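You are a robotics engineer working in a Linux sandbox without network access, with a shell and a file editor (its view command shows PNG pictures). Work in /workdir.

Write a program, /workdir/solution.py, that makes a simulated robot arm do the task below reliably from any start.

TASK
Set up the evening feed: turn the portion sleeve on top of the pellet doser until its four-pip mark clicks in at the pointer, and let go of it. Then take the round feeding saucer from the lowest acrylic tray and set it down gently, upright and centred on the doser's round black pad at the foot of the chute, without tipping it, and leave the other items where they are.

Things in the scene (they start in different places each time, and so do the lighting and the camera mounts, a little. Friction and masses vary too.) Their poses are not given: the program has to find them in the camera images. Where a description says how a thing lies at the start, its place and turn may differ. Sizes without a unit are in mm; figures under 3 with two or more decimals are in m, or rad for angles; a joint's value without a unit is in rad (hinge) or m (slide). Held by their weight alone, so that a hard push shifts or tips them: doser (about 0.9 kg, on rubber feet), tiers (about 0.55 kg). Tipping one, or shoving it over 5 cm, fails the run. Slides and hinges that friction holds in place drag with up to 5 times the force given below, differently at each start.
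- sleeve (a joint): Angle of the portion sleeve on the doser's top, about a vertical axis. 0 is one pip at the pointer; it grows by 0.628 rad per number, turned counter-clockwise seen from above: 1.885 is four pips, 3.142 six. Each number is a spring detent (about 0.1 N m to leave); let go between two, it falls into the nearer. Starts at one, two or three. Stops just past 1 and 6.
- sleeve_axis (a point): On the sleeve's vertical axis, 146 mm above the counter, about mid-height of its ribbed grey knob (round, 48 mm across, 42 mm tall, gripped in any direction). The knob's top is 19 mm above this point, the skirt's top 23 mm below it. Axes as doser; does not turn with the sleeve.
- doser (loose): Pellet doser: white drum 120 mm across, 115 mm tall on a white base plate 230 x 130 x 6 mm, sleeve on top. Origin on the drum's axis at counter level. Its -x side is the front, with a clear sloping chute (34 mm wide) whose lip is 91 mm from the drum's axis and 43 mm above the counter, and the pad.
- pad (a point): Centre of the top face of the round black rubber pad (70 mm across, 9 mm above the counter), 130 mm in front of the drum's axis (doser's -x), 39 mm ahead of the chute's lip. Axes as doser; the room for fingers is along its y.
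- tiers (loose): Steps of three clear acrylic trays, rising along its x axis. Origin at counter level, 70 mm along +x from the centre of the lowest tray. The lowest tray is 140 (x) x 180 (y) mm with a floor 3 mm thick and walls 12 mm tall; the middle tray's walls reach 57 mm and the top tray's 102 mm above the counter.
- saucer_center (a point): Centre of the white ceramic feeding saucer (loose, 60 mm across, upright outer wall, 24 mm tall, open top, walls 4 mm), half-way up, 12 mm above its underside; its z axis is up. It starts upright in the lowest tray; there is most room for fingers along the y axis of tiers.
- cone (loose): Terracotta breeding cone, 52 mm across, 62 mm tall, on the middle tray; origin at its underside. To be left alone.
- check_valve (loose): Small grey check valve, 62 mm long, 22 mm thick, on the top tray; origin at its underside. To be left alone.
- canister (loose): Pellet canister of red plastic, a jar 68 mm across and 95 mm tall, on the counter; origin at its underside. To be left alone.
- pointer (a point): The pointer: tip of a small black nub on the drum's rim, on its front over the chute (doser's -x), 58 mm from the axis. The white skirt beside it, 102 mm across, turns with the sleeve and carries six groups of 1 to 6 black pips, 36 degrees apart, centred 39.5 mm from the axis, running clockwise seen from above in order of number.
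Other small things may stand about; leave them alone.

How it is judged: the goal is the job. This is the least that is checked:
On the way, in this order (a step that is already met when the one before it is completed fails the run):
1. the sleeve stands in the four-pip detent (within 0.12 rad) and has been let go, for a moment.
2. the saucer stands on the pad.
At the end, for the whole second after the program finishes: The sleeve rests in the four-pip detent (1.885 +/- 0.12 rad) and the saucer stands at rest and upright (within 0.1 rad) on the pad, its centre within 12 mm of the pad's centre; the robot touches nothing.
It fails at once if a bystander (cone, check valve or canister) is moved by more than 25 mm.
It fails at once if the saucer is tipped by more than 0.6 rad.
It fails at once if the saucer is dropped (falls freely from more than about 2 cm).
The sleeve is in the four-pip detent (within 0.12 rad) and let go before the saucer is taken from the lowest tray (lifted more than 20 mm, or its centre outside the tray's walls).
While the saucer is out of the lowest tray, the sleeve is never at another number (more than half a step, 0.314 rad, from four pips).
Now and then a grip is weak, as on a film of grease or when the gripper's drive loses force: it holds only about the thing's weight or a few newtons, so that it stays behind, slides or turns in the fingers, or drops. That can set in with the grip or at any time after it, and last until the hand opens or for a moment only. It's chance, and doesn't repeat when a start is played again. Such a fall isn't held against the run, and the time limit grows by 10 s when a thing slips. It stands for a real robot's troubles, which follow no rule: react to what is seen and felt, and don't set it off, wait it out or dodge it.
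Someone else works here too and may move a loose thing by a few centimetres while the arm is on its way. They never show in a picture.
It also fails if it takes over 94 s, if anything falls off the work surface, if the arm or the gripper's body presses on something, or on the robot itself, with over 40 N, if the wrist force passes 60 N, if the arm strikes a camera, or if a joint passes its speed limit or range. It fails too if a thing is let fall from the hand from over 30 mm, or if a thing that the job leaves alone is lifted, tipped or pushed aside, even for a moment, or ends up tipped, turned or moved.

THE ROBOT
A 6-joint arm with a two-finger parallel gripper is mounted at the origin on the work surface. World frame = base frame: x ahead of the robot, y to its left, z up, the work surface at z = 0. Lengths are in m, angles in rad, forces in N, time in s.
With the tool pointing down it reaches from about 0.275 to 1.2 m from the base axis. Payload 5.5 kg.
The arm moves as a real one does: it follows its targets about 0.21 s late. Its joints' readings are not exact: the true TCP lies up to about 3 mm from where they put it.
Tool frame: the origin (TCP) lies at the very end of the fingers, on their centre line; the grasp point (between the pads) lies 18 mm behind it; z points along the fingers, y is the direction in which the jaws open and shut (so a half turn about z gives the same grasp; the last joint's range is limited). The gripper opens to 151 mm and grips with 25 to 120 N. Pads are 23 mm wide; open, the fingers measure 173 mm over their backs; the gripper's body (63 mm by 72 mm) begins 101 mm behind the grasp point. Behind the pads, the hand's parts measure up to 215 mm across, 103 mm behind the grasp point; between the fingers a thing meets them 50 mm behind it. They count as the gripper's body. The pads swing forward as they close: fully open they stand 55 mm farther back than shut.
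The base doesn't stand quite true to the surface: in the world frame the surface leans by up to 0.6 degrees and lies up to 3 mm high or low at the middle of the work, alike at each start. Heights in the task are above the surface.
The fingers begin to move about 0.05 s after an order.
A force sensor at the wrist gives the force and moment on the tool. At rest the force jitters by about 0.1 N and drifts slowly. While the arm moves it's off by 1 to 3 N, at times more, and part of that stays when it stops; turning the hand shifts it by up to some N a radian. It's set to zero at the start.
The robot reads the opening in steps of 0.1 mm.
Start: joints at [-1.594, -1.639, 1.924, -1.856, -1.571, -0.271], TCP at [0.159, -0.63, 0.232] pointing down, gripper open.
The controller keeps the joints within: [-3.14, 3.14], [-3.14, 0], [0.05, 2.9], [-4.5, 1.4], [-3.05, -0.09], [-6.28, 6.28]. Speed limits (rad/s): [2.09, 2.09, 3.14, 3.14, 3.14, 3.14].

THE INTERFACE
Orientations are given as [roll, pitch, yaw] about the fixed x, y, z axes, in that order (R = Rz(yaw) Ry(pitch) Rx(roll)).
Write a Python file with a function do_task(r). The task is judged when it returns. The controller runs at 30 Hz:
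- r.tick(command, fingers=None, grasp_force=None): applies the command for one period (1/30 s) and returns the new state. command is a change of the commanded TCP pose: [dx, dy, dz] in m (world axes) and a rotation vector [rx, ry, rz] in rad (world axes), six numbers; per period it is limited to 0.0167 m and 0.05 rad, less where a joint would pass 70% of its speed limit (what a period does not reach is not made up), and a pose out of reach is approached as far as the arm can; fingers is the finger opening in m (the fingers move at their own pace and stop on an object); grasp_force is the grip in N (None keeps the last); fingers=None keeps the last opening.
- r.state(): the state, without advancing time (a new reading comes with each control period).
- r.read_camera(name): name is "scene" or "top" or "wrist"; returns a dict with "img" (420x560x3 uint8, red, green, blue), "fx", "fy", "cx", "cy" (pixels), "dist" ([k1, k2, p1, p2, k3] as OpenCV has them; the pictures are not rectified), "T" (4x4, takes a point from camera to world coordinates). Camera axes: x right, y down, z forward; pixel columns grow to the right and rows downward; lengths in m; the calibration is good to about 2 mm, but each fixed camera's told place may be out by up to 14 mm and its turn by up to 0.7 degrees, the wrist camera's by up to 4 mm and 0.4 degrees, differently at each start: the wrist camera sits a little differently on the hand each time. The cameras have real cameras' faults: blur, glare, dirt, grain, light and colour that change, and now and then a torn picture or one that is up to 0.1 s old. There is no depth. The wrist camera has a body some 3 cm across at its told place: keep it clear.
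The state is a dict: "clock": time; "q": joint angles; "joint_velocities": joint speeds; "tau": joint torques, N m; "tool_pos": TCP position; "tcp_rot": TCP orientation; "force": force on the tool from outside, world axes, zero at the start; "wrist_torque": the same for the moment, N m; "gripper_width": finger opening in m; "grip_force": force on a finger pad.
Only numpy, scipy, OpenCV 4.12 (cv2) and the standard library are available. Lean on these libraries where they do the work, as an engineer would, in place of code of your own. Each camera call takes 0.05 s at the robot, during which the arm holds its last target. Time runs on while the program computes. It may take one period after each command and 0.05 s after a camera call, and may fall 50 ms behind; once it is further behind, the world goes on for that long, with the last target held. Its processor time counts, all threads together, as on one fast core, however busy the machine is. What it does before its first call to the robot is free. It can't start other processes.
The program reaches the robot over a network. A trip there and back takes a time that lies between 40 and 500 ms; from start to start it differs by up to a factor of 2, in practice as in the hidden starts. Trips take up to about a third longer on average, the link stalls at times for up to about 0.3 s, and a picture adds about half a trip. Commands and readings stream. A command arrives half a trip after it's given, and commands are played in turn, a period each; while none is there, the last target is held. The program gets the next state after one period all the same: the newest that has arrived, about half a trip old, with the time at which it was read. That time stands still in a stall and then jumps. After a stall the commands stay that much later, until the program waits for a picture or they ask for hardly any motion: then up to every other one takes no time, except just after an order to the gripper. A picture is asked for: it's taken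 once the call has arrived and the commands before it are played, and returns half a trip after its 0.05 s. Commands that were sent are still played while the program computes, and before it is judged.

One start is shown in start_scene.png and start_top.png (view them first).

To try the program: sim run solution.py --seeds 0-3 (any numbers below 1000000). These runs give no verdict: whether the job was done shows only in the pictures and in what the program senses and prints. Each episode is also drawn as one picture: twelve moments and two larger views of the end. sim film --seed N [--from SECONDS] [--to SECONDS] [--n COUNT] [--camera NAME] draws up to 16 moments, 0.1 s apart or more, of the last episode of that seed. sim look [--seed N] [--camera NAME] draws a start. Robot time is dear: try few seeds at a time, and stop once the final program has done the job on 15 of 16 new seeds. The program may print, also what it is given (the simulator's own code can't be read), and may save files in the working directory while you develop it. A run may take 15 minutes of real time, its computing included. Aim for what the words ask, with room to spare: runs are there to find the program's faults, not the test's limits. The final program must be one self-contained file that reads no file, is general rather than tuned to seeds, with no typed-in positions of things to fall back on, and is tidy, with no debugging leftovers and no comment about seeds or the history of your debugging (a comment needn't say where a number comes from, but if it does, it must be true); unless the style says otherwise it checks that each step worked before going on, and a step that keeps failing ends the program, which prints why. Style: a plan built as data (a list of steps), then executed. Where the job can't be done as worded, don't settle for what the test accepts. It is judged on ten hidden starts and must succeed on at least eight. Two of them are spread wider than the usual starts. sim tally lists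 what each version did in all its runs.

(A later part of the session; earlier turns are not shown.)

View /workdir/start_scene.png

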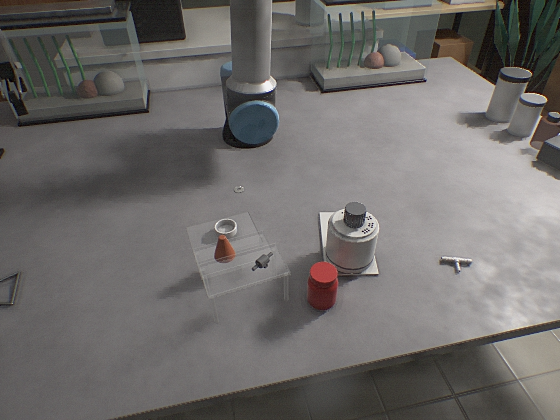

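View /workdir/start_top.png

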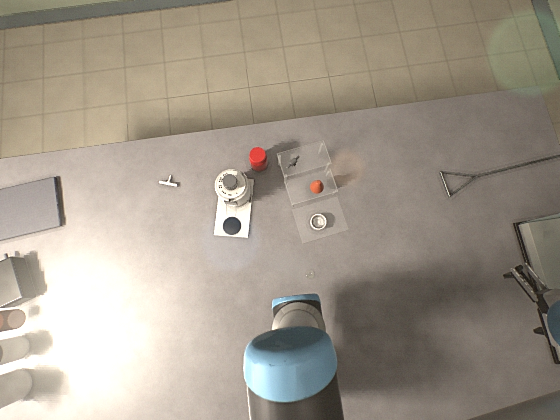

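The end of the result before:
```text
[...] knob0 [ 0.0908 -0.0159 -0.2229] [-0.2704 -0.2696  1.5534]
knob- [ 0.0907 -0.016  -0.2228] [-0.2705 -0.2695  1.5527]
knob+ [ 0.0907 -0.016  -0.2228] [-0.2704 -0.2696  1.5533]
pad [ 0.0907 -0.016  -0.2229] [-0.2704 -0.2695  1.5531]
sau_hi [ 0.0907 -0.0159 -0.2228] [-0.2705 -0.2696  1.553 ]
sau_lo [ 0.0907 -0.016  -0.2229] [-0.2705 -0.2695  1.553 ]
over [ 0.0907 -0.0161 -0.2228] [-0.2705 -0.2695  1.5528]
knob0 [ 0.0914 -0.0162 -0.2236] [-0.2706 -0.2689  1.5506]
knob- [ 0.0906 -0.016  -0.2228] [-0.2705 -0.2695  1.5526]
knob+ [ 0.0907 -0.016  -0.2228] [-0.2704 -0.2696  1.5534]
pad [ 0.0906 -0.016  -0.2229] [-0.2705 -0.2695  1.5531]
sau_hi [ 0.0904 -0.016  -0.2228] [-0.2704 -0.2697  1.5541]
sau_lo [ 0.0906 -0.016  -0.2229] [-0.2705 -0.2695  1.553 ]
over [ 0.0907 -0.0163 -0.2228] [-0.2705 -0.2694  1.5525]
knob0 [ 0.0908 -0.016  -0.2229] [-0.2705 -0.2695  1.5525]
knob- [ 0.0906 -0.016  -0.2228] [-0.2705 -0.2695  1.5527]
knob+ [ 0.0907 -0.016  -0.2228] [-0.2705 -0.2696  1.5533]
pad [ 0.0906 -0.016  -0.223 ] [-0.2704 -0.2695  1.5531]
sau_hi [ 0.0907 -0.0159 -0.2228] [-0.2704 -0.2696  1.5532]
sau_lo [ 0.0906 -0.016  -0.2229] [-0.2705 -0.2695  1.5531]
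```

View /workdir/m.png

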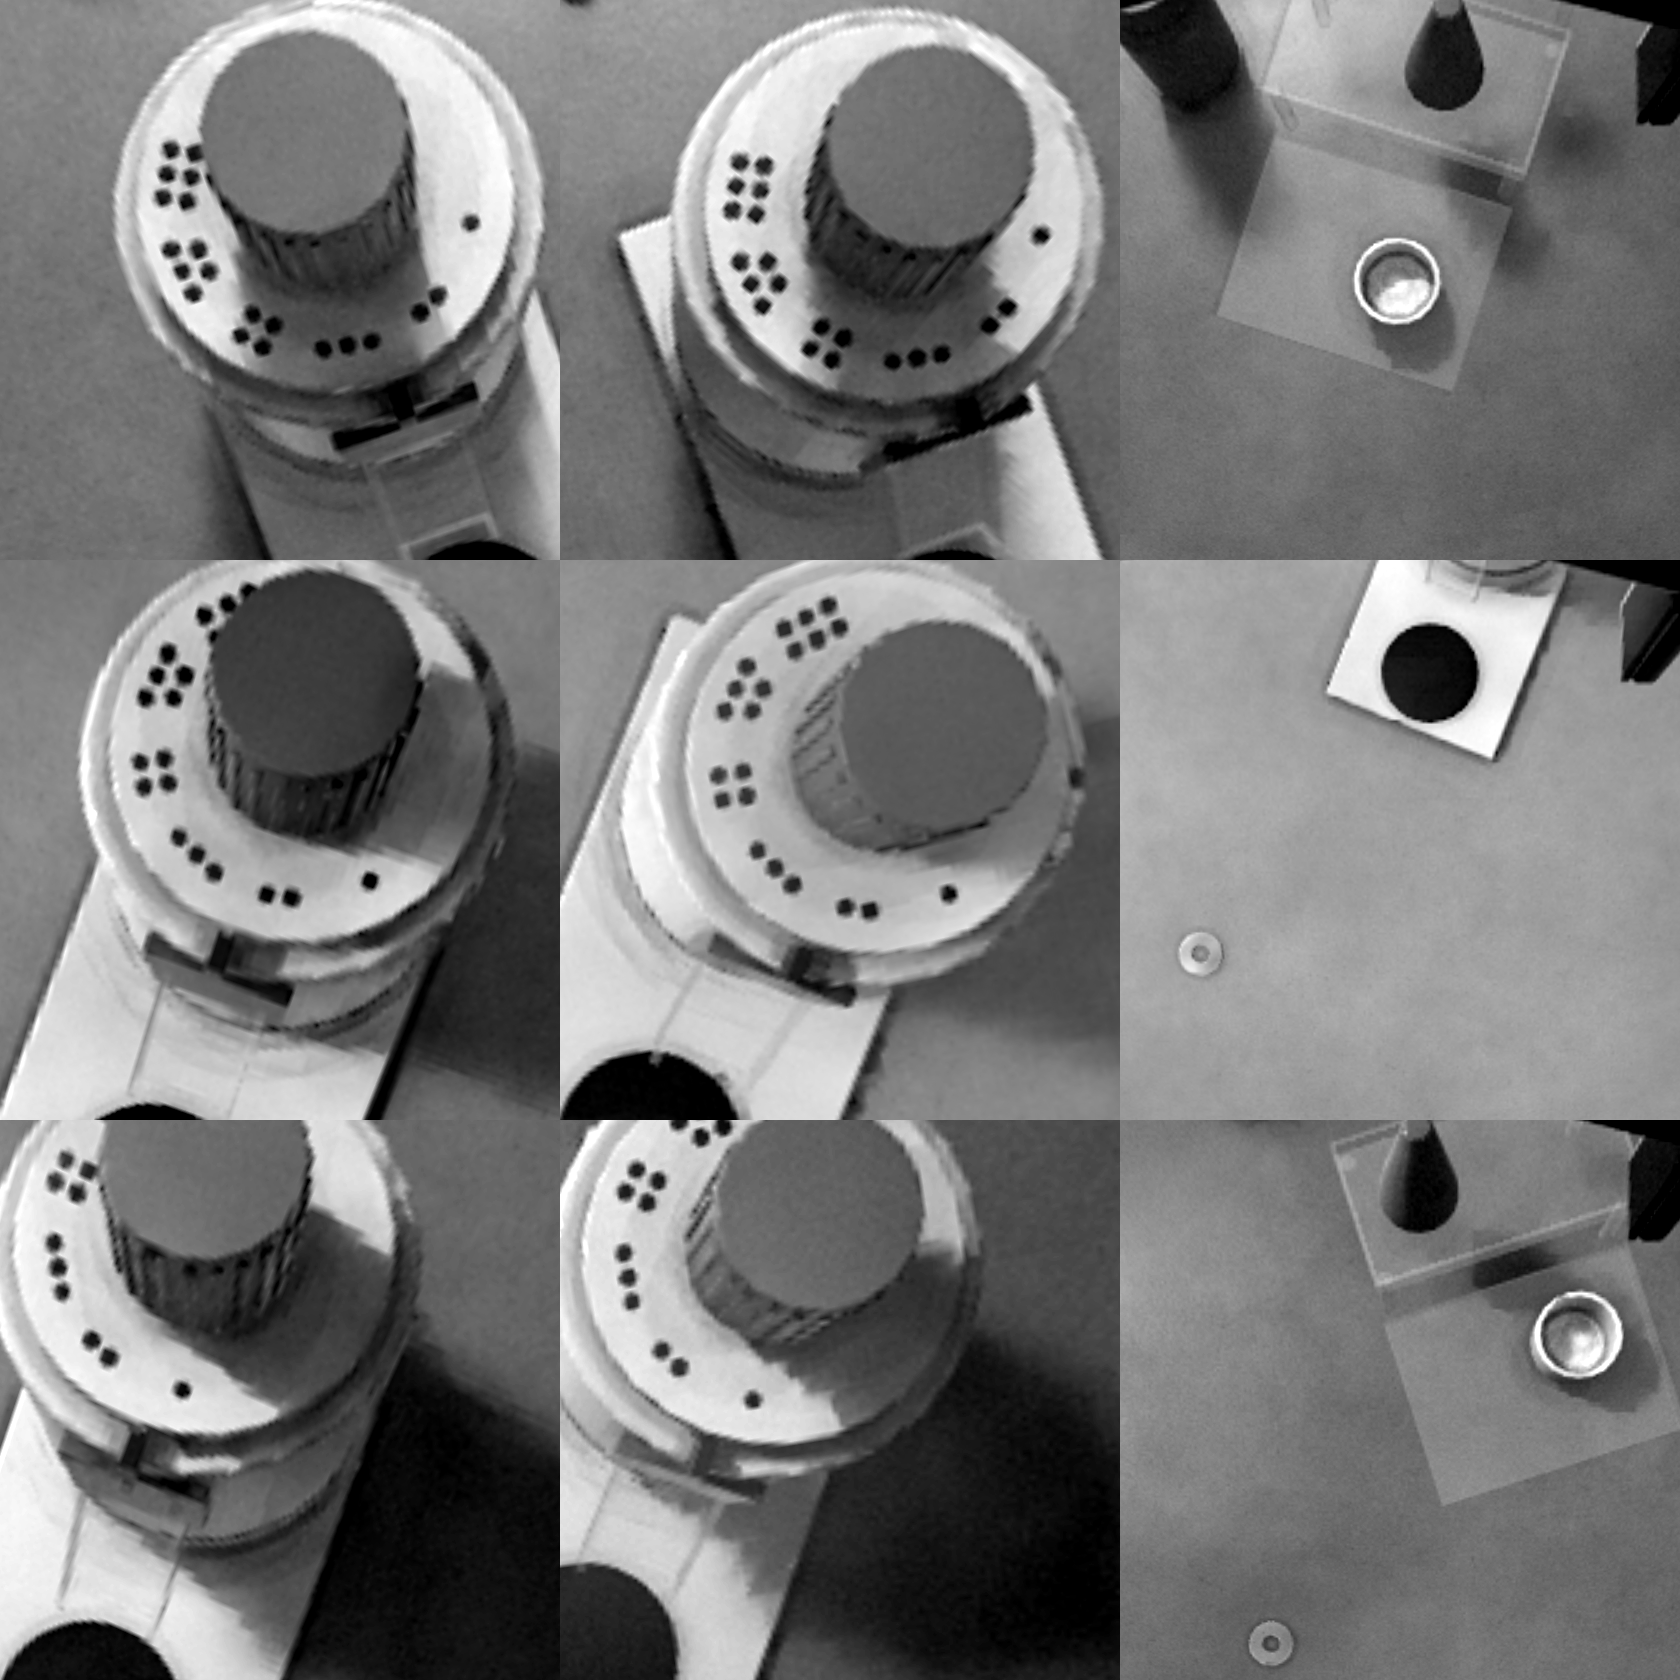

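```bash
cd /workdir; cat > solution.py <<'E'
"""Set up the evening feed: turn the doser's sleeve to four pips, then put the saucer on its pad.

The job is the list PLAN at the end of the file. Each step checks its own result and raises
StepFailed if it is not met; the plan says which step to go back to in that case.
Units are m, rad, N and s. The hand always points down, so its pose is a position and a yaw.
"""
from collections import Counter, namedtuple
from itertools import product

import cv2
import numpy as np
from scipy import ndimage
from scipy.optimize import least_squares
from scipy.spatial import cKDTree
from scipy.spatial.transform import Rotation

cv2.setNumThreads(1)

# The things. Heights are above the counter.
PAD_RADIUS, PAD_Z, PAD_AHEAD = 0.035, 0.009, 0.130
DRUM_RADIUS, SKIRT_Z = 0.060, 0.123
KNOB_RADIUS, KNOB_TOP_Z = 0.024, 0.165
PIP_CIRCLE, PIP_PITCH, DETENT = 0.0395, 0.0065, np.pi / 5
PIP_ROWS = [(1,), (2,), (3,), (2, 2), (2, 3), (3, 3)]  # pips per row, inner row first
FOUR_PIPS = 3 * DETENT
SAUCER_RADIUS, SAUCER_WALL, SAUCER_HEIGHT = 0.030, 0.004, 0.024
TRAY_HALF, TRAY_FLOOR_Z = np.array([0.070, 0.090]), 0.003
CANISTER_RADIUS, CANISTER_HEIGHT = 0.034, 0.095

# The robot.
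PERIOD = 1 / 30
FINGER_LINK = 0.080  # radius of the arc on which the pads swing back as they open
WIDE_OPEN = 0.151
MIN_REACH = 0.30
TURN_SPEED = 1.3

# How the job is done.
SURVEY_Z, TRAVEL_Z, DIAL_LOOK_Z, SAUCER_LOOK_Z = 0.33, 0.21, 0.185, 0.11
CARRY_CLEARANCE = 0.032  # lift of the saucer on its way
STAGING_DISTANCE = 0.070  # stop in front of the pad, from where the camera sees all of it
FINGER_GAP = 0.008  # between each open pad and the thing to be gripped
GRIP_FORCE = 40
BUMP_FORCE, TOUCH_FORCE = 15, 2.0
SLEEVE_TOLERANCE, CENTRE_TOLERANCE = 0.06, 0.005
MAX_FAILURES = 4


class StepFailed(Exception):
    """A step did not bring about, or could not confirm, its result."""


def require(condition, reason):
    if not condition:
        raise StepFailed(reason)


# ---------------------------------------------------------------- geometry

def heading(angle):
    return np.stack([np.cos(angle), np.sin(angle)], axis=-1)


def bearing(vector):
    return np.arctan2(vector[1], vector[0])


def wrap(angle):
    return (angle + np.pi) % (2 * np.pi) - np.pi


def rot2(angle):
    return np.column_stack([heading(angle), heading(angle + np.pi / 2)])


def at_height(xy, z):
    return np.insert(np.asarray(xy, float)[..., :2], 2, z, axis=-1)


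def distance(a, b):
    """Horizontal distance between two points."""
    return np.linalg.norm(a[:2] - b[:2])


def pip_layout():
    """The pips' centres on the skirt, with the single pip on the +x axis."""
    pips = []
    for number, rows in enumerate(PIP_ROWS):
        for row, count in enumerate(rows):
            radial = PIP_CIRCLE + (row - (len(rows) - 1) / 2) * PIP_PITCH
            for across in (np.arange(count) - (count - 1) / 2) * PIP_PITCH:
                pips.append(rot2(-number * DETENT) @ [radial, across])
    return np.array(pips)


PIPS = pip_layout()


# ---------------------------------------------------------------- pictures

class View:
    """A picture with its camera's pose; mount corrects that pose (shift, rotation vector)."""

    def __init__(self, shot, mount=np.zeros(6)):
        self.K = np.array([[shot["fx"], 0, shot["cx"]], [0, shot["fy"], shot["cy"]], [0, 0, 1]])
        self.rgb = cv2.undistort(shot["img"], self.K, np.asarray(shot["dist"])).astype(np.float32)
        self.grey = self.rgb.mean(axis=2)
        self.told_pose = np.asarray(shot["T"])
        self.remount(mount)

    def remount(self, mount):
        told_axes = self.told_pose[:3, :3]
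        self.origin = self.told_pose[:3, 3] + told_axes @ mount[:3]
        self.projection = self.K @ (told_axes @ Rotation.from_rotvec(mount[3:]).as_matrix()).T

    def pixels(self, points):
        seen = (points - self.origin) @ self.projection.T
        return seen[..., :2] / seen[..., 2:]

    def sample(self, points):
        pixels = self.pixels(points).astype(np.float32)
        return cv2.remap(self.grey, pixels, None, cv2.INTER_CUBIC, borderMode=cv2.BORDER_REPLICATE)


class Patch:
    """A square grid on the counter, onto which pictures are rectified at a chosen height."""

    def __init__(self, centre, half, cell, yaw=0.0):
        self.cell, self.middle = cell, round(half / cell)
        self.size = 2 * self.middle + 1
        self.axes = rot2(yaw) * cell
        self.corner = centre[:2] - self.axes @ [self.middle, self.middle]

    def rectify(self, view, z, image=None):
        to_ray = np.column_stack([*at_height(self.axes.T, 0), at_height(self.corner, z) - view.origin])
        return cv2.warpPerspective(view.grey if image is None else image, view.projection @ to_ray,
                                   (self.size, self.size), borderMode=cv2.BORDER_REPLICATE,
                                   flags=cv2.INTER_CUBIC | cv2.WARP_INVERSE_MAP)

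    def place(self, row_col):
        return self.corner + np.asarray(row_col)[..., ::-1] @ self.axes.T

    def best(self, score, within=np.inf):
        """Place and value of the highest score within a distance of the middle."""
        near = np.hypot(*(np.indices(score.shape) - self.middle)) * self.cell <= within
        cell = np.unravel_index(np.where(near, score, -np.inf).argmax(), score.shape)
        return self.place(cell), score[cell]

    def peaks(self, score, apart, count):
        """Places of the highest local maxima, the best first."""
        is_peak = score == ndimage.maximum_filter(score, 2 * round(apart / self.cell) + 1)
        return self.place(np.argwhere(is_peak)[np.argsort(-score[is_peak])[:count]])


def edge_directions(image):
    """Brightness gradients, scaled so that faint and strong edges count nearly alike."""
    smooth = cv2.GaussianBlur(image, (0, 0), 0.8)
    gradient = np.array([cv2.Sobel(smooth, cv2.CV_32F, 1, 0), cv2.Sobel(smooth, cv2.CV_32F, 0, 1)])
    strength = np.hypot(*gradient)
    return gradient / np.hypot(strength, 1.5 * np.median(strength) + 2)


def ring_kernel(radius):
    """Weights on a circle (radius in cells) and the outward direction at each cell."""
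    reach = int(radius) + 2
    y, x = np.mgrid[-reach:reach + 1, -reach:reach + 1]
    r = np.maximum(np.hypot(x, y), 1e-9)
    weights = np.maximum(1 - abs(r - radius), 0)
    return weights / weights.sum(), (x / r, y / r)


def disc_score(patch, view, z, radius):
    """For each centre, the evidence for a level disc: towards +1 a dark one, -1 a bright one."""
    weights, outward = ring_kernel(radius / patch.cell)
    edges = edge_directions(patch.rectify(view, z))
    return sum(cv2.filter2D(edge, -1, weights * out, borderType=cv2.BORDER_CONSTANT)
               for edge, out in zip(edges, outward))


def rim_score(patch, view, z):
    """For each centre, the evidence for the saucer's bright rim: both its edges must show."""
    spread = max(SAUCER_WALL / 2, 1.3 * patch.cell)
    middle = SAUCER_RADIUS - SAUCER_WALL / 2
    return np.minimum(disc_score(patch, view, z, middle - spread),
                      -disc_score(patch, view, z, middle + spread))


def refine_circle(view, centre, z, radius, ridge):
    """Fit a circle to a dark disc's edge, or to a bright ridge, and return its centre."""
    step = 0.0001
    spokes = heading(np.linspace(0, 2 * np.pi, 72, endpoint=False))
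    radii = radius + np.arange(-0.009, 0.009, step)
    profiles = view.sample(at_height(centre + spokes[:, None] * radii[:, None], z))
    response = ndimage.gaussian_filter1d(profiles, 0.0012 / step, order=2 if ridge else 1)
    response = (-response if ridge else response) * (abs(radii - radius) < 0.0035)
    points = centre + spokes * radii[response.argmax(axis=1), None]
    fit = least_squares(lambda c: np.linalg.norm(points - c[:2], axis=1) - c[2], [*centre, radius],
                        loss="cauchy", f_scale=0.0005)
    return at_height(fit.x, z)


def see_pad(view, near, z, within):
    patch = Patch(near, within + PAD_RADIUS + 0.01, 0.0015)
    centre, score = patch.best(disc_score(patch, view, z, PAD_RADIUS), within)
    require(score > 0.55, "the pad is not in sight")
    return refine_circle(view, centre, z, PAD_RADIUS, ridge=False)


def see_rim(view, near, within):
    """The centre of the saucer's rim, taken to be at the height of the point near."""
    patch = Patch(near, within + SAUCER_RADIUS + 0.03, 0.0012)
    centre, score = patch.best(rim_score(patch, view, near[2]), within)
    require(score > 0.4, "the saucer is not in sight")
    return refine_circle(view, centre, near[2], SAUCER_RADIUS - SAUCER_WALL / 2, ridge=True)


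def see_pips(view, near, z, within):
    """Match the pip layout: the sleeve's axis, its turn, which pips show and where they are."""
    patch = Patch(near, within + DRUM_RADIUS, 0.0008)
    smooth = cv2.GaussianBlur(patch.rectify(view, z, np.log(view.grey + 10)), (0, 0), 1.8)
    xx, xy, yy = (cv2.Sobel(smooth, cv2.CV_32F, 2 - n, n) for n in range(3))
    spots = (xx + yy) / 2 - np.hypot((xx - yy) / 2, xy)  # the Hessian's smaller eigenvalue
    level = np.sort(spots[spots == ndimage.maximum_filter(spots, 5)])[-8]
    require(level > 0, "the pips are not in sight")
    votes = cv2.dilate(np.clip(spots / level, 0, 1), None)

    margin = round(DRUM_RADIUS / patch.cell)
    span = patch.size - 2 * margin
    matches = []
    for turn in np.radians(np.arange(0, 360, 2)):
        shifts = margin + np.rint(PIPS @ rot2(turn).T / patch.cell).astype(int)
        total = sum(votes[row:row + span, col:col + span] for col, row in shifts)
        _, value, _, (col, row) = cv2.minMaxLoc(total)
        matches.append((value, turn, (row + margin, col + margin)))
    _, turn, cell = max(matches)
    axis = patch.place(cell)

    excess = spots - 0.35 * level
    labels, count = ndimage.label(excess > 0)
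    found = patch.place(ndimage.center_of_mass(excess, labels, range(1, count + 1)))
    gaps, nearest = cKDTree(found).query(axis + PIPS @ rot2(turn).T)
    showing = gaps < 0.002
    require(showing.sum() >= 8, "the pips are not in sight")
    return axis, turn, showing, at_height(found[nearest[showing]], z)


class Doser(namedtuple("Doser", "axis floor_z yaw sleeve")):
    """The doser's axis (x, y), the counter's height there, its yaw and the sleeve's angle."""

    @property
    def pad(self):
        return at_height(self.axis - PAD_AHEAD * heading(self.yaw), self.floor_z + PAD_Z)


Sighting = namedtuple("Sighting", "doser view showing pixels")


def see_doser(view, expected):
    """Find the pips and the pad in one picture. The pointer faces the pad."""
    pad = see_pad(view, expected.pad, expected.pad[2], within=0.08)
    axis, turn, showing, pips = see_pips(view, expected.axis, expected.floor_z + SKIRT_Z, within=0.07)
    require(abs(distance(axis, pad) - PAD_AHEAD) < 0.008, "pips and pad do not fit together")
    yaw = bearing(axis - pad[:2])
    sleeve = FOUR_PIPS + wrap(turn - (yaw + np.pi) - FOUR_PIPS)
    return Sighting(Doser(axis, expected.floor_z, yaw, sleeve), view, showing,
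                    view.pixels(np.vstack([pips, pad])))


def fit_doser_and_mount(sightings):
    """Bundle adjustment of the doser's pose and the wrist camera's mounting error."""
    spreads = np.array([0.004] + [0.007] * 2 + [0.0025] * 3 + [0.004] * 3)  # height, lean, mount
    pixel_noise = 0.3

    def pixel_errors(p):
        axis, yaw, sleeve, floor_z, lean, mount = p[:2], p[2], p[3], p[4], p[5:7], p[7:]
        pips = at_height(PIPS @ rot2(yaw + np.pi + sleeve).T, 0)
        pad = at_height(-PAD_AHEAD * heading(yaw), PAD_Z - SKIRT_Z)
        points = Rotation.from_rotvec([*lean, 0]).apply(np.vstack([pips, pad]))
        points += at_height(axis, floor_z + SKIRT_Z)
        errors = []
        for seen in sightings:
            seen.view.remount(mount)
            errors.append(seen.view.pixels(points[np.append(seen.showing, True)]) - seen.pixels)
        return np.concatenate(errors).ravel()

    last = sightings[-1].doser
    p = least_squares(lambda p: np.append(pixel_errors(p) / pixel_noise, p[4:] / spreads),
                      np.r_[last.axis, last.yaw, last.sleeve, np.zeros(9)], loss="soft_l1", x_scale="jac").x
    require(np.std(pixel_errors(p)) < 2 * pixel_noise and np.all(abs(p[4:]) < 4 * spreads),
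            "the views of the doser disagree")
    return Doser(p[:2], p[4], p[2], p[3]), p[7:]


Tray = namedtuple("Tray", "centre yaw")


def see_tray(view, saucer):
    """Fit the lowest tray's outline around the saucer; the tiers rise away from the robot."""
    fits = []
    for yaw in bearing(saucer) + np.radians(np.arange(-80, 81, 2)):
        patch = Patch(saucer, 0.17, 0.002, yaw)
        edges = edge_directions(patch.rectify(view, saucer[2] - SAUCER_HEIGHT))
        half_x, half_y = np.rint(TRAY_HALF / patch.cell).astype(int)
        ends = abs(cv2.blur(edges[0], (1, 2 * half_y + 1)))
        sides = abs(cv2.blur(edges[1], (2 * half_x + 1, 1)))
        score = sum(np.roll(ends, sign * half_x, 1) + np.roll(sides, sign * half_y, 0) for sign in (-1, 1))
        fits.append((*patch.best(score, within=0.065), yaw))
    centre, score, yaw = max(fits, key=lambda fit: fit[1])
    require(score > 0.8, "the tray is not in sight")
    return Tray(centre, yaw)


def meet(lines):
    """The point nearest to some lines (each given by two points) and its largest miss."""
    directions = [(b - a) / np.linalg.norm(b - a) for a, b in lines]
    across = np.array([np.eye(3) - np.outer(d, d) for d in directions])
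    offsets = np.array([m @ a for m, (a, _) in zip(across, lines)])
    point = np.linalg.solve(across.sum(axis=0), offsets.sum(axis=0))
    return point, np.linalg.norm(across @ point - offsets, axis=1).max()


# ---------------------------------------------------------------- the arm

class Arm:
    """Smooth, watched motions of the downward-pointing hand; pos and yaw are its targets."""

    def __init__(self, robot):
        self.robot = robot
        self.state = robot.state()
        self.pos = np.array(self.state["tool_pos"])
        self.yaw = self.state["tcp_rot"][2]
        self.mount = np.zeros(6)
        self.held_width = 0.0

    @property
    def force(self):
        return np.array(self.state["force"])

    @property
    def width(self):
        return self.state["gripper_width"]

    def tick(self, shift=(0, 0, 0), turn=0.0, **gripper):
        self.state = self.robot.tick([*shift, 0, 0, turn], **gripper)
        self.pos = self.pos + shift
        self.yaw += turn
        if self.width < self.held_width - 0.006:
            self.held_width = 0.0
            raise StepFailed("the grip was lost")

    def wait(self, seconds, until=lambda: False):
        """Hold still for a time or until a condition is met; tell whether it was met."""
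        for _ in range(round(seconds / PERIOD)):
            self.tick()
            if until():
                return True
        return False

    def arrived(self):
        return (np.linalg.norm(self.state["tool_pos"] - self.pos) < 0.0008
                and abs(wrap(self.state["tcp_rot"][2] - self.yaw)) < 0.004)

    def glide(self, pos, yaw, speed):
        """The commands, period by period, of a straight move that starts and ends softly."""
        shift, turn = pos - self.pos, yaw - self.yaw
        cruise = max(np.linalg.norm(shift) / speed, abs(turn) / TURN_SPEED)
        shares = np.convolve(np.ones(int(cruise / PERIOD) + 1), np.hanning(12)[1:-1])
        return [(shift * share, turn * share) for share in shares / shares.sum()]

    def move(self, pos, yaw=None, speed=0.35, settle=True, force_limit=BUMP_FORCE):
        """Move in a straight line; on meeting resistance, draw back and fail."""
        start, rest_force = self.pos, self.force

        def bumped():
            return np.linalg.norm(self.force - rest_force) > force_limit

        for command in self.glide(pos, self.yaw if yaw is None else yaw, speed):
            self.tick(*command)
            if bumped():
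                break
        if settle and not bumped():
            self.wait(2.0, until=lambda: self.arrived() or bumped())
        if bumped():
            self.draw_back(start)
            raise StepFailed("the hand met resistance")

    def draw_back(self, towards):
        here = np.array(self.state["tool_pos"])
        back = (towards - here) * 0.01 / max(np.linalg.norm(towards - here), 0.01)
        for command in self.glide(here + back, self.yaw + wrap(self.state["tcp_rot"][2] - self.yaw), 0.4):
            self.tick(*command)
        self.wait(1.0, until=self.arrived)

    def rise(self, z):
        if self.pos[2] < z:
            self.move(at_height(self.pos, z), settle=False)
            self.wait(1.0, until=lambda: self.state["tool_pos"][2] > z - 0.03)

    def touch_down(self, lowest_z):
        """Creep down until something pushes back; tell whether it did."""
        self.wait(0.2)
        rest = self.force[2]
        while self.pos[2] > lowest_z:
            self.tick((0, 0, -0.003 * PERIOD))
            if self.force[2] - rest > TOUCH_FORCE:
                self.tick((0, 0, self.state["tool_pos"][2] - self.pos[2]))
                return True
        return False

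    def ease_fingers(self, width):
        for opening in np.linspace(self.width, width, 12):
            self.tick(fingers=opening, grasp_force=GRIP_FORCE)

    def grip(self, size):
        self.ease_fingers(size - 0.015)
        self.wait(1.5, until=lambda: self.state["grip_force"] > GRIP_FORCE / 2)
        self.wait(0.2)
        require(abs(self.width - size) < 0.005, f"the fingers closed to {1000 * self.width:.0f} mm")
        self.held_width = self.width

    def open(self, width):
        """Open the fingers to at least this width."""
        self.held_width = 0.0
        if self.width < width - 0.002:
            self.ease_fingers(width)
            require(self.wait(2.0, until=lambda: self.width > width - 0.002), "the fingers did not open")

    def look(self):
        return View(self.robot.read_camera("wrist"), self.mount)


# ---------------------------------------------------------------- the steps

KNOB_OPENING = 2 * (KNOB_RADIUS + 2 * FINGER_GAP)
SAUCER_OPENING = 2 * (SAUCER_RADIUS + FINGER_GAP)


def tcp_height(tips_z, radius):
    """The TCP's height that puts the fingertips at tips_z when they hold a thing of this radius."""
    return tips_z - (FINGER_LINK - np.sqrt(FINGER_LINK ** 2 - radius ** 2))


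class Job:
    """The arm and what is known about the scene so far."""

    def __init__(self, robot):
        self.arm = Arm(robot)
        self.attempt = 0  # how often the running step has failed before
        self.camera_reach = None  # how far the wrist camera stands out along the hand's yaw
        self.doser = None
        self.sightings = []
        self.canister = None
        self.saucer_guesses = []
        self.tray = None
        self.rim = None  # centre of the saucer's rim where it last stood
        self.rim_above_tcp = None  # while the saucer is in the hand

    def saucer_yaw(self):
        """The hand's yaw that gives the fingers room beside the nearer of tiers and doser."""
        by_doser = distance(self.rim, self.doser.pad) < distance(self.rim, self.tray.centre)
        return self.doser.yaw if by_doser else self.tray.yaw

    def look_down_on(self, point, z, yaw):
        self.arm.move(at_height(point[:2] - self.camera_reach * heading(yaw), z), yaw)
        return self.arm.look()


def survey(job):
    """Find the things roughly, pooling the fixed cameras and a view from high above."""
    arm = job.arm
    fixed = [View(arm.robot.read_camera(name)) for name in ("top", "scene")]
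    arm.rise(TRAVEL_Z)
    arm.tick(fingers=WIDE_OPEN)
    ahead = np.array([np.hypot(*arm.pos[:2]), 0.0])
    arm.move(at_height(ahead + [0, 0.12 * np.sin(2 * job.attempt)], SURVEY_Z), -np.pi, speed=0.42)
    wrist = arm.look()
    job.camera_reach = (wrist.origin - arm.pos)[:2] @ heading(arm.yaw)
    job.doser, job.saucer_guesses, job.canister = read_survey(wrist, fixed, ahead)


def read_survey(wrist, fixed, middle):
    """The doser, the likeliest places of the saucer and the canister's place."""
    patch = Patch(middle, 0.56, 0.0025)
    places = patch.place(np.moveaxis(np.indices((patch.size, patch.size)), 0, -1))
    reachable = np.linalg.norm(places, axis=2) > MIN_REACH
    slack = np.ones((17, 17), np.uint8)  # the fixed cameras' poses are only roughly known

    def pooled(score, *shape):
        support = sum(cv2.dilate(score(patch, view, *shape), slack) for view in fixed)
        return (score(patch, wrist, *shape) + support / len(fixed)) * reachable

    pads, knobs = pooled(disc_score, PAD_Z, PAD_RADIUS), pooled(disc_score, KNOB_TOP_Z, KNOB_RADIUS)
    pairs = []
    for pad in patch.peaks(pads, apart=0.03, count=5):
        spacing = np.linalg.norm(places - pad, axis=2)
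        axis, score = patch.best(knobs * (abs(spacing - PAD_AHEAD) < 0.008))
        pairs.append((score + pads.flat[spacing.argmin()], axis, pad))
    score, axis, pad = max(pairs, key=lambda pair: pair[0])
    require(score > 1.5, "the doser is not in sight")

    rim_z = TRAY_FLOOR_Z + SAUCER_HEIGHT
    rims = pooled(rim_score, rim_z) * (np.linalg.norm(places - (axis + pad) / 2, axis=2) > PAD_AHEAD)
    red, green, _ = np.moveaxis(wrist.rgb, 2, 0)
    redness = patch.rectify(wrist, CANISTER_HEIGHT / 2, (red - green) / (red + green + 20))
    canister, _ = patch.best(cv2.GaussianBlur(redness, (0, 0), 0.025 / patch.cell))
    return Doser(axis, 0.0, bearing(axis - pad), None), at_height(patch.peaks(rims, 0.05, 2), rim_z), canister


def measure_doser(job, hand_turns):
    """Read the dial from several poses, which also shows how the camera sits on the hand."""
    arm = job.arm
    arm.open(KNOB_OPENING)
    arm.rise(DIAL_LOOK_Z)
    arm.tick(fingers=WIDE_OPEN)
    front = job.doser.yaw - np.pi - 0.15 * job.attempt
    view = job.look_down_on(job.doser.axis, DIAL_LOOK_Z, front + hand_turns[0])
    job.sightings = [see_doser(view, job.doser)]
    for turn in hand_turns:
        job.doser = job.sightings[-1].doser
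        arm.move(at_height(job.doser.axis, DIAL_LOOK_Z), front + turn)
        job.sightings.append(see_doser(arm.look(), job.doser))
        require(distance(job.sightings[-1].doser.axis, job.doser.axis) < 0.015, "the doser has moved")
    job.doser, arm.mount = fit_doser_and_mount(job.sightings)


def grip_knob(job, tips_above_skirt):
    arm = job.arm
    z = tcp_height(job.doser.floor_z + SKIRT_Z + tips_above_skirt, KNOB_RADIUS)
    arm.move(at_height(job.doser.axis, z), speed=0.15)
    job.doser, arm.mount = fit_doser_and_mount(job.sightings + [see_doser(arm.look(), job.doser)])
    arm.tick(fingers=KNOB_OPENING)
    arm.move(at_height(job.doser.axis, z))
    arm.wait(1.5, until=lambda: arm.width < KNOB_OPENING + 0.002)
    arm.grip(2 * KNOB_RADIUS)


def turn_sleeve(job, angle):
    """Turn the knob, let go of it and read the dial."""
    arm = job.arm
    arm.move(arm.pos, arm.yaw + angle - job.doser.sleeve, force_limit=2 * BUMP_FORCE)
    arm.open(KNOB_OPENING)
    arm.tick(fingers=WIDE_OPEN)
    arm.move(at_height(arm.pos, DIAL_LOOK_Z))
    job.doser = see_doser(arm.look(), job.doser).doser
    require(abs(job.doser.sleeve - angle) < SLEEVE_TOLERANCE, f"the sleeve stands at {job.doser.sleeve:.2f} rad")


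def find_saucer(job):
    """Look down on where the saucer should be: the survey's guess, or where the hand left it."""
    arm = job.arm
    if job.rim_above_tcp is not None:
        job.rim, job.rim_above_tcp = at_height(arm.state["tool_pos"], job.rim[2]), None
    arm.open(SAUCER_OPENING)
    arm.rise(TRAVEL_Z)
    arm.tick(fingers=WIDE_OPEN)
    guess = job.saucer_guesses[job.attempt % 2] if job.rim is None else job.rim
    aside = 0.06 * heading(2.0 * job.attempt) * (job.attempt > 0)
    view = job.look_down_on(guess[:2] + aside, TRAVEL_Z, bearing(guess))
    job.rim = see_rim(view, guess, within=0.15)
    if job.tray is None or distance(job.rim, job.tray.centre) < TRAY_HALF.min():
        job.tray = see_tray(view, job.rim)


def measure_saucer(job):
    """Fix the rim's centre, height included, from two viewpoints."""
    arm = job.arm
    arm.tick(fingers=SAUCER_OPENING + 0.03)
    first = job.look_down_on(job.rim, SAUCER_LOOK_Z, job.saucer_yaw())
    first_rim = see_rim(first, job.rim, within=0.06)
    arm.move(at_height(first_rim, SAUCER_LOOK_Z))
    second = arm.look()
    second_rim = see_rim(second, first_rim, within=0.06)
    rim, miss = meet([(first.origin, first_rim), (second.origin, second_rim)])
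    require(miss < 0.0015 and abs(rim[2] - job.rim[2]) < 0.018, "the views of the saucer disagree")
    job.rim = rim


def grip_saucer(job, tips_below_rim):
    arm = job.arm
    arm.tick(fingers=SAUCER_OPENING)
    arm.move(job.rim + [0, 0, 0.005], speed=0.2)
    require(distance(see_rim(arm.look(), job.rim, within=0.05), job.rim) < 0.004, "the saucer has moved")
    arm.move(at_height(job.rim, tcp_height(job.rim[2] - tips_below_rim, SAUCER_RADIUS)), speed=0.04,
             force_limit=BUMP_FORCE / 2)
    arm.grip(2 * SAUCER_RADIUS)
    job.rim_above_tcp = job.rim[2] - arm.pos[2]


def check_held(job, view):
    """See that the saucer is between the fingers, and note how far it has slid down in them."""
    tcp = job.arm.pos
    expected = tcp + [0, 0, job.rim_above_tcp]
    rim, miss = meet([(view.origin, see_rim(view, expected, within=0.012)), (tcp, tcp + [0, 0, 1])])
    require(miss < 0.003 and abs(rim[2] - expected[2]) < 0.016, "the saucer is not held properly")
    if rim[2] < expected[2] - 0.002:
        job.rim_above_tcp = rim[2] - tcp[2]


def lift_saucer(job):
    job.arm.move(job.arm.pos + [0, 0, CARRY_CLEARANCE], speed=0.1)
    check_held(job, job.arm.look())


def route_to_pad(job):
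    """Waypoints to the stop before the pad that pass in front of the tall things."""
    tray, doser, start = job.tray, job.doser, job.arm.pos[:2]
    circle = heading(np.linspace(0, 2 * np.pi, 24))
    upper_trays = np.array(list(product(np.linspace(1, 4, 15), np.linspace(-1, 1, 13)))) * TRAY_HALF
    obstacles = cKDTree(np.vstack([tray.centre + upper_trays @ rot2(tray.yaw).T,
                                   doser.axis + DRUM_RADIUS * circle,
                                   doser.pad[:2] + PAD_RADIUS * heading(doser.yaw),
                                   job.canister + CANISTER_RADIUS * circle]))
    stop = doser.pad[:2] - STAGING_DISTANCE * heading(doser.yaw)

    def cost(route):
        points = np.vstack([np.linspace(a, b, 25) for a, b in zip([start, *route], route)])
        crowding = np.maximum(0.09 - obstacles.query(points)[0], 0)
        crowding += np.maximum(MIN_REACH - np.linalg.norm(points, axis=1), 0)
        return np.linalg.norm(np.diff(points, axis=0), axis=1) @ (1 + (crowding[1:] / 0.01) ** 2)

    detours = np.arange(0, 0.2, 0.03)
    return min(([start - a * heading(job.saucer_yaw()), stop - b * heading(doser.yaw), stop]
                for a, b in product(detours, detours)), key=cost)


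def carry_saucer(job):
    """Bring the saucer in front of the pad and look where the pad is now."""
    arm = job.arm
    z = job.doser.floor_z + TRAY_FLOOR_Z + CARRY_CLEARANCE + SAUCER_HEIGHT - job.rim_above_tcp
    for point, yaw in zip(route_to_pad(job), (arm.yaw, job.doser.yaw, job.doser.yaw)):
        if distance(point, arm.pos) > 0.001:
            arm.move(at_height(point, z), yaw, speed=0.22, settle=False)
    arm.wait(2.0, until=arm.arrived)
    view = arm.look()
    check_held(job, view)
    pad = see_pad(view, job.doser.pad, job.doser.pad[2], within=0.06)
    job.doser = job.doser._replace(axis=job.doser.axis + (pad - job.doser.pad)[:2])


def set_down(job, start_gap, search_depth):
    arm = job.arm
    arm.move(at_height(job.doser.pad, arm.pos[2]), speed=0.12)
    check_held(job, arm.look())
    seated = job.doser.pad + [0, 0, SAUCER_HEIGHT - job.rim_above_tcp]
    arm.move(seated + [0, 0, start_gap], speed=0.04, force_limit=BUMP_FORCE / 2)
    require(arm.touch_down(seated[2] - search_depth), "the pad was not felt")
    arm.open(SAUCER_OPENING)
    job.rim, job.rim_above_tcp = job.doser.pad + [0, 0, SAUCER_HEIGHT], None


def inspect_saucer(job):
    arm = job.arm
    arm.rise(SAUCER_LOOK_Z)
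    arm.tick(fingers=WIDE_OPEN)
    arm.move(at_height(arm.pos, TRAVEL_Z))
    view = arm.look()
    job.rim = see_rim(view, job.rim, within=0.06)
    job.doser = see_doser(view, job.doser).doser
    offset = distance(job.rim, job.doser.pad)
    require(offset < CENTRE_TOLERANCE, f"the saucer is {1000 * offset:.0f} mm off the pad's centre")


# ---------------------------------------------------------------- the plan

Step = namedtuple("Step", "action settings on_failure")

PLAN = [
    Step(survey, {}, survey),
    Step(measure_doser, {"hand_turns": (0.35, -1.0)}, measure_doser),
    Step(grip_knob, {"tips_above_skirt": 0.012}, measure_doser),
    Step(turn_sleeve, {"angle": FOUR_PIPS}, measure_doser),
    Step(find_saucer, {}, find_saucer),
    Step(measure_saucer, {}, find_saucer),
    Step(grip_saucer, {"tips_below_rim": 0.017}, find_saucer),
    Step(lift_saucer, {}, find_saucer),
    Step(carry_saucer, {}, find_saucer),
    Step(set_down, {"start_gap": 0.004, "search_depth": 0.008}, find_saucer),
    Step(inspect_saucer, {}, find_saucer),
]


def do_task(r):
    job, failures, index = Job(r), Counter(), 0
    actions = [step.action for step in PLAN]
    while index < len(PLAN):
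        step = PLAN[index]
        job.attempt = failures[index]
        try:
            step.action(job, **step.settings)
            index += 1
        except StepFailed as reason:
            failures[index] += 1
            print(f"{job.arm.state['clock']:.1f} s: {step.action.__name__} failed: {reason}")
            if failures[index] == MAX_FAILURES:
                print(f"Giving up: {step.action.__name__} failed {MAX_FAILURES} times.")
                return
            index = actions.index(step.on_failure)
    print(f"Done: the sleeve is at {job.doser.sleeve:.3f} rad and the saucer "
          f"{1000 * distance(job.rim, job.doser.pad):.1f} mm from the pad's centre.")
E
cat > t1.py <<'E'
from solution import *
import solution as S, pickle,glob,time,sys
np.set_printoptions(precision=4,suppress=True,linewidth=200)
def req(c,reason):
    l=sys._getframe(1).f_locals
    print('     ',bool(c),reason,l.get('score') if np.isscalar(l.get('score')) else '',l['showing'].sum() if 'showing' in l else '', np.std(l['pixel_errors'](l['p'])) if 'p' in l else '')
    if not c: raise StepFailed(reason)
S.require=req
for f in sorted(glob.glob('data/p1*')):
    L={c['tag']:c for c in pickle.load(open(f,'rb'))}
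    t=time.time(); d,g,c=read_survey(View(L['over']),[View(L['top']),View(L['scene'])],np.array([.65,0])); print(d,g,c,time.time()-t)
    ss=[]
    for k in ('knob0','knob-','knob+'):
        try: t=time.time(); ss.append(see_doser(View(L[k]),d)); print(ss[-1].doser,time.time()-t)
        except StepFailed: pass
    try: t=time.time(); print(fit_doser_and_mount(ss),time.time()-t)
    except StepFailed: pass
    for k in ('sau_hi','sau_lo'):
        try: t=time.time(); r=see_rim(View(L[k]),g[0],.15); print(r,see_tray(View(L[k]),r),time.time()-t)
        except StepFailed: pass
E
python3 t1.py
```

```text
      True the doser is not in sight 3.0219193  
Doser(axis=array([0.5925, 0.2825]), floor_z=0.0, yaw=np.float64(0.353997436831896), sleeve=None) [[ 0.6175 -0.19    0.027 ]
 [ 0.775   0.2475  0.027 ]] [ 0.835  -0.0775] 0.28504514694213867
      True the pad is not in sight 0.9962616  
      True the pips are not in sight   
      True the pips are not in sight  21 
      True pips and pad do not fit together  21 
Doser(axis=array([0.6005, 0.2849]), floor_z=0.0, yaw=np.float64(0.36246404687281003), sleeve=np.float64(1.0337993547226536)) 0.0411379337310791
      True the pad is not in sight 0.9897322  
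      True the pips are not in sight   
      True the pips are not in sight  21 
      True pips and pad do not fit together  21 
Doser(axis=array([0.5973, 0.2825]), floor_z=0.0, yaw=np.float64(0.36143653718596297), sleeve=np.float64(1.0348268644095007)) 0.03964066505432129
      True the pad is not in sight 0.988515  
      True the pips are not in sight   
      True the pips are not in sight  18 
      True pips and pad do not fit together  18 
Doser(axis=array([0.6005, 0.2897]), floor_z=0.0, yaw=np.float64(0.3667789407220621), sleeve=np.float64(1.064391045913288)) 0.03966474533081055
      True the views of the doser disagree   0.1215500955588237
(Doser(axis=array([0.5965, 0.2868]), floor_z=np.float64(0.0012054159645008289), yaw=np.float64(0.3610508659026213), sleeve=np.float64(1.050222693648441)), array([ 0.0024, -0.0024, -0.0001,  0.0007,  0.0018,  0.0001])) 0.01762557029724121
      True the saucer is not in sight 0.9716113  
      True the tray is not in sight 3.6711848  
[ 0.6149 -0.1905  0.027 ] Tray(centre=array([ 0.6333, -0.1648]), yaw=np.float64(-0.30042422398072877)) 0.1197519302368164
      True the saucer is not in sight 0.98376155  
      True the tray is not in sight 3.2853317  
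[ 0.6149 -0.1907  0.027 ] Tray(centre=array([ 0.6333, -0.165 ]), yaw=np.float64(-0.3006891849290908)) 0.11878538131713867
      True the doser is not in sight 3.045635  
Doser(axis=array([ 0.6475, -0.29  ]), floor_z=0.0, yaw=np.float64(-0.391699939437424), sleeve=None) [[0.3925 0.26   0.027 ]
 [0.765  0.38   0.027 ]] [ 0.71 -0.02] 0.24551963806152344
      True the pad is not in sight 0.9980543  
      True the pips are not in sight   
      True the pips are not in sight  19 
      True pips and pad do not fit together  19 
Doser(axis=array([ 0.6547, -0.2932]), floor_z=0.0, yaw=np.float64(-0.37490523695324174), sleeve=np.float64(0.8635974275116545)) 0.03933978080749512
      True the pad is not in sight 0.9965792  
      True the pips are not in sight   
      True the pips are not in sight  21 
      True pips and pad do not fit together  21 
Doser(axis=array([ 0.6523, -0.2988]), floor_z=0.0, yaw=np.float64(-0.37801692404849085), sleeve=np.float64(0.8667091146069033)) 0.038904428482055664
      True the pad is not in sight 0.9943151  
      True the pips are not in sight   
      True the pips are not in sight  13 
      True pips and pad do not fit together  13 
Doser(axis=array([ 0.6515, -0.2876]), floor_z=0.0, yaw=np.float64(-0.3648933463450073), sleeve=np.float64(0.8535855369034198)) 0.03920483589172363
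      True the views of the doser disagree   0.13857928414070364
(Doser(axis=array([ 0.6478, -0.2939]), floor_z=np.float64(0.0028837056399859924), yaw=np.float64(-0.3761616371966629), sleeve=np.float64(0.8557403000773448)), array([-0.0009, -0.004 ,  0.0002,  0.0014, -0.0038, -0.0007])) 0.02033686637878418
      False the saucer is not in sight 0.21549919  
      False the saucer is not in sight 0.22552186  
      True the doser is not in sight 2.7518034  
Doser(axis=array([0.5925, 0.32  ]), floor_z=0.0, yaw=np.float64(-0.3657473012623448), sleeve=None) [[ 0.5325 -0.29    0.027 ]
 [ 0.85   -0.4     0.027 ]] [ 0.6375 -0.2075] 0.23003792762756348
      True the pad is not in sight 0.9971892  
      True the pips are not in sight   
      True the pips are not in sight  11 
      True pips and pad do not fit together  11 
Doser(axis=array([0.6309, 0.336 ]), floor_z=0.0, yaw=np.float64(-0.32748516157828284), sleeve=np.float64(0.1878588214187369)) 0.039621591567993164
      True the pad is not in sight 0.99678916  
      True the pips are not in sight   
      True the pips are not in sight  19 
      True pips and pad do not fit together  19 
Doser(axis=array([0.6277, 0.332 ]), floor_z=0.0, yaw=np.float64(-0.33879643658825764), sleeve=np.float64(0.1991700964287113)) 0.039540767669677734
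      True the pad is not in sight 0.99562466  
      True the pips are not in sight   
      True the pips are not in sight  10 
      True pips and pad do not fit together  10 
Doser(axis=array([0.6293, 0.3392]), floor_z=0.0, yaw=np.float64(-0.329310141017059), sleeve=np.float64(0.1896838008575128)) 0.0407106876373291
      True the views of the doser disagree   0.11871567780670512
(Doser(axis=array([0.6255, 0.3359]), floor_z=np.float64(0.0023364749379314194), yaw=np.float64(-0.33499095867873896), sleeve=np.float64(0.18533106546070796)), array([-0.0004, -0.003 ,  0.0001,  0.0002, -0.0007, -0.0002])) 0.01667928695678711
      True the saucer is not in sight 0.9456104  
      True the tray is not in sight 3.4187734  
[ 0.5466 -0.2949  0.027 ] Tray(centre=array([ 0.5248, -0.2661]), yaw=np.float64(0.30808393153712876)) 0.12371969223022461
      True the saucer is not in sight 0.77744436  
      True the tray is not in sight 3.1873202  
[ 0.547  -0.2956  0.027 ] Tray(centre=array([ 0.5253, -0.2668]), yaw=np.float64(0.3074095374441564)) 0.11934065818786621
```

```bash
cd /workdir; cat > tail.py <<'E'

import pickle as _pk, sys as _sys
_do=do_task; _req=require
np.set_printoptions(precision=4,suppress=True,linewidth=200,legacy='1.25')
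class _R:
    def __init__(s,r): s.r=r; s.t=[]; s.c=[]; s.step=''
    def state(s): return s.r.state()
    def tick(s,c,**k):
        st=s.r.tick(c,**k); s.t.append((s.step,c,k,st)); return st
    def read_camera(s,n):
        c=s.r.read_camera(n); s.c.append((s.step,n,c,s.r.state())); return c
_notes=[]
def require(c,reason):
    l=_sys._getframe(1).f_locals; n=_sys._getframe(1).f_code.co_name
    if np.isscalar(l.get('score')): _notes.append(f"{n}={l['score']:.2f}")
    if 'miss' in l: _notes.append(f"miss={l['miss']*1e3:.1f}"+(f" dz={(l['rim'][2]-l['expected'][2])*1e3:.1f}" if 'expected' in l else f" rim={l['rim']}"))
    if 'p' in l: _notes.append(f"rms={np.std(l['pixel_errors'](l['p'])):.2f} p={l['p']}")
    if n=='see_doser': _notes.append(f"pips={l['showing'].sum()}")
    if 'seated' in l: _notes.append(f"touch={(l['arm'].pos[2]-l['seated'][2])*1e3:.1f}")
    if n=='turn_sleeve': _notes.append(str(l['job'].doser))
    _req(c,reason)
def do_task(r):
    R=_R(r); W={}
    def wrapf(f):
        def g(job,**k):
            R.step=f.__name__; n=len(R.t)
            try: f(job,**k)
            finally:
                F=np.array([t[3]['force'] for t in R.t[n:]] or [np.zeros(3)])
                print(f"{job.arm.state['clock']:5.1f} {f.__name__} dF={np.linalg.norm(F-F[0],axis=1).max():.1f}",*_notes); _notes.clear()
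        g.__name__=f.__name__; return W.setdefault(f,g)
    PLAN[:]=[Step(wrapf(s.action),s.settings,wrapf(s.on_failure)) for s in PLAN]
    try: _do(R)
    finally:
        f='data/r_%d.pkl'%(abs(R.c[0][2]['T'][0,3])*1e5); print(f); _pk.dump((R.t,R.c),open(f,'wb'))
E
cat solution.py tail.py > dev.py; sim run dev.py --seeds 1,9
```

```text
seed 1: ran (78.14 s, 0.8 s of it while the program computed)
  peaks (forces smoothed over 0.04 s; joint_speed as a share of its limit): {'wrist_N': 25.59, 'joint_speed': 0.56}
  printed:
      3.2 survey dF=4.7 read_survey=3.11
      9.1 measure_doser dF=2.9 see_pad=0.96 pips=21 see_pad=0.99 pips=21 see_pad=0.98 pips=21 rms=0.15 p=[ 0.5966  0.2867  0.36    1.0482  0.001   0.0007  0.0005  0.0025 -0.0024 -0.0002  0.0011  0.0015  0.0028]
     12.0 grip_knob dF=13.6 see_pad=0.98 pips=21 rms=0.14 p=[ 0.5966  0.2867  0.3578  1.05    0.0011 -0.0012 -0.0015  0.0025 -0.0029 -0.0002 -0.0002  0.0014  0.003 ]
     15.1 turn_sleeve dF=7.0 see_pad=0.99 pips=21 Doser(axis=array([0.5966, 0.2859]), floor_z=0.0010650070084332415, yaw=0.35312210445051095, sleeve=1.8808993381022314)
     18.9 find_saucer dF=6.2 see_rim=0.99 see_tray=3.58
     21.8 measure_saucer dF=2.3 see_rim=0.98 see_rim=0.98 miss=0.0 rim=[ 0.6112 -0.188   0.0302]
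     25.3 grip_saucer dF=21.7 see_rim=0.80
     26.4 lift_saucer dF=9.8 see_rim=0.57 miss=0.2 dz=-2.7
     29.5 carry_saucer dF=3.4 see_rim=0.75 miss=0.2 dz=0.6 see_pad=0.99
     36.6 set_down dF=1.0 see_rim=0.53 miss=0.3 dz=-5.2 touch=-8.1
    36.6 s: set_down failed: the pad was not felt
     39.3 find_saucer dF=3.5 see_rim=0.92
     42.0 measure_saucer dF=2.2 see_rim=0.90 see_rim=0.92 miss=0.1 rim=[0.4748 0.2407 0.0329]
     45.5 grip_saucer dF=22.9 see_rim=0.74
     46.6 lift_saucer dF=18.7
    46.6 s: lift_saucer failed: the hand met resistance
     49.3 find_saucer dF=12.5 see_rim=0.85
     52.0 measure_saucer dF=2.7 see_rim=0.85 see_rim=0.91 miss=0.1 rim=[0.4748 0.2411 0.033 ]
     55.6 grip_saucer dF=25.8 see_rim=0.74
     56.6 lift_saucer dF=18.9
    56.6 s: lift_saucer failed: the hand met resistance
     59.3 find_saucer dF=15.8 see_rim=0.84
     62.1 measure_saucer dF=2.7 see_rim=0.83 see_rim=0.91 miss=0.2 rim=[0.4747 0.2415 0.0331]
     65.6 grip_saucer dF=25.5 see_rim=0.73
     66.7 lift_saucer dF=18.7
    66.7 s: lift_saucer failed: the hand met resistance
     69.4 find_saucer dF=13.3 see_rim=0.83
     72.2 measure_saucer dF=2.5 see_rim=0.84 see_rim=0.90 miss=0.1 rim=[0.4745 0.2418 0.0329]
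     75.7 grip_saucer dF=19.5 see_rim=0.75
     76.7 lift_saucer dF=18.8
    76.7 s: lift_saucer failed: the hand met resistance
    Giving up: lift_saucer failed 4 times.
    data/r_30263.pkl
seed 9: ran (46.72 s, 0.99 s of it while the program computed)
  peaks (forces smoothed over 0.04 s; joint_speed as a share of its limit): {'wrist_N': 27.48, 'joint_speed': 0.62}; upsets: ['doser was moved 22 mm at 6.9 s']
  printed:
      3.4 survey dF=2.8 read_survey=3.22
      7.4 measure_doser dF=2.7 see_pad=0.99 pips=21 see_pad=0.99 pips=21
    7.4 s: measure_doser failed: the doser has moved
     13.2 measure_doser dF=2.8 see_pad=0.63 pips=21 see_pad=0.99 pips=20 see_pad=1.00 pips=21 rms=0.10 p=[ 0.575   0.3141  0.2191  1.2606  0.0014 -0.0019  0.0001 -0.0019 -0.0006  0.0004 -0.0018  0.0003  0.0001]
     16.5 grip_knob dF=8.6 see_pad=1.00 pips=21 rms=0.12 p=[ 0.575   0.3141  0.2196  1.2599  0.0015 -0.0021 -0.0017 -0.0018 -0.002   0.     -0.0065 -0.0003  0.0004]
     19.6 turn_sleeve dF=7.2 see_pad=1.00 pips=21 Doser(axis=array([0.575 , 0.3133]), floor_z=0.001520126735032052, yaw=0.21709211151491972, sleeve=1.8773029908782761)
     23.6 find_saucer dF=4.3 see_rim=0.99 see_tray=3.54
     27.2 measure_saucer dF=3.0 see_rim=0.98 see_rim=0.99 miss=0.1 rim=[ 0.4392 -0.3024  0.0323]
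     31.0 grip_saucer dF=20.5 see_rim=0.69
     32.1 lift_saucer dF=12.3 see_rim=0.57 miss=0.3 dz=-2.2
     36.4 carry_saucer dF=2.0 see_rim=0.42 miss=0.7 dz=3.0 see_pad=0.99
     42.9 set_down dF=30.2 see_rim=0.46 miss=0.8 dz=2.6 touch=-2.0
     44.9 inspect_saucer dF=2.6 see_rim=0.97 see_pad=0.56 pips=21
    Done: the sleeve is at 1.875 rad and the saucer 0.1 mm from the pad's centre.
    data/r_32312.pkl
seed 1 drawn, picture: /workdir/pics/film_7_1.png
seed 9 drawn, picture: /workdir/pics/film_7_9.png
2 run
```

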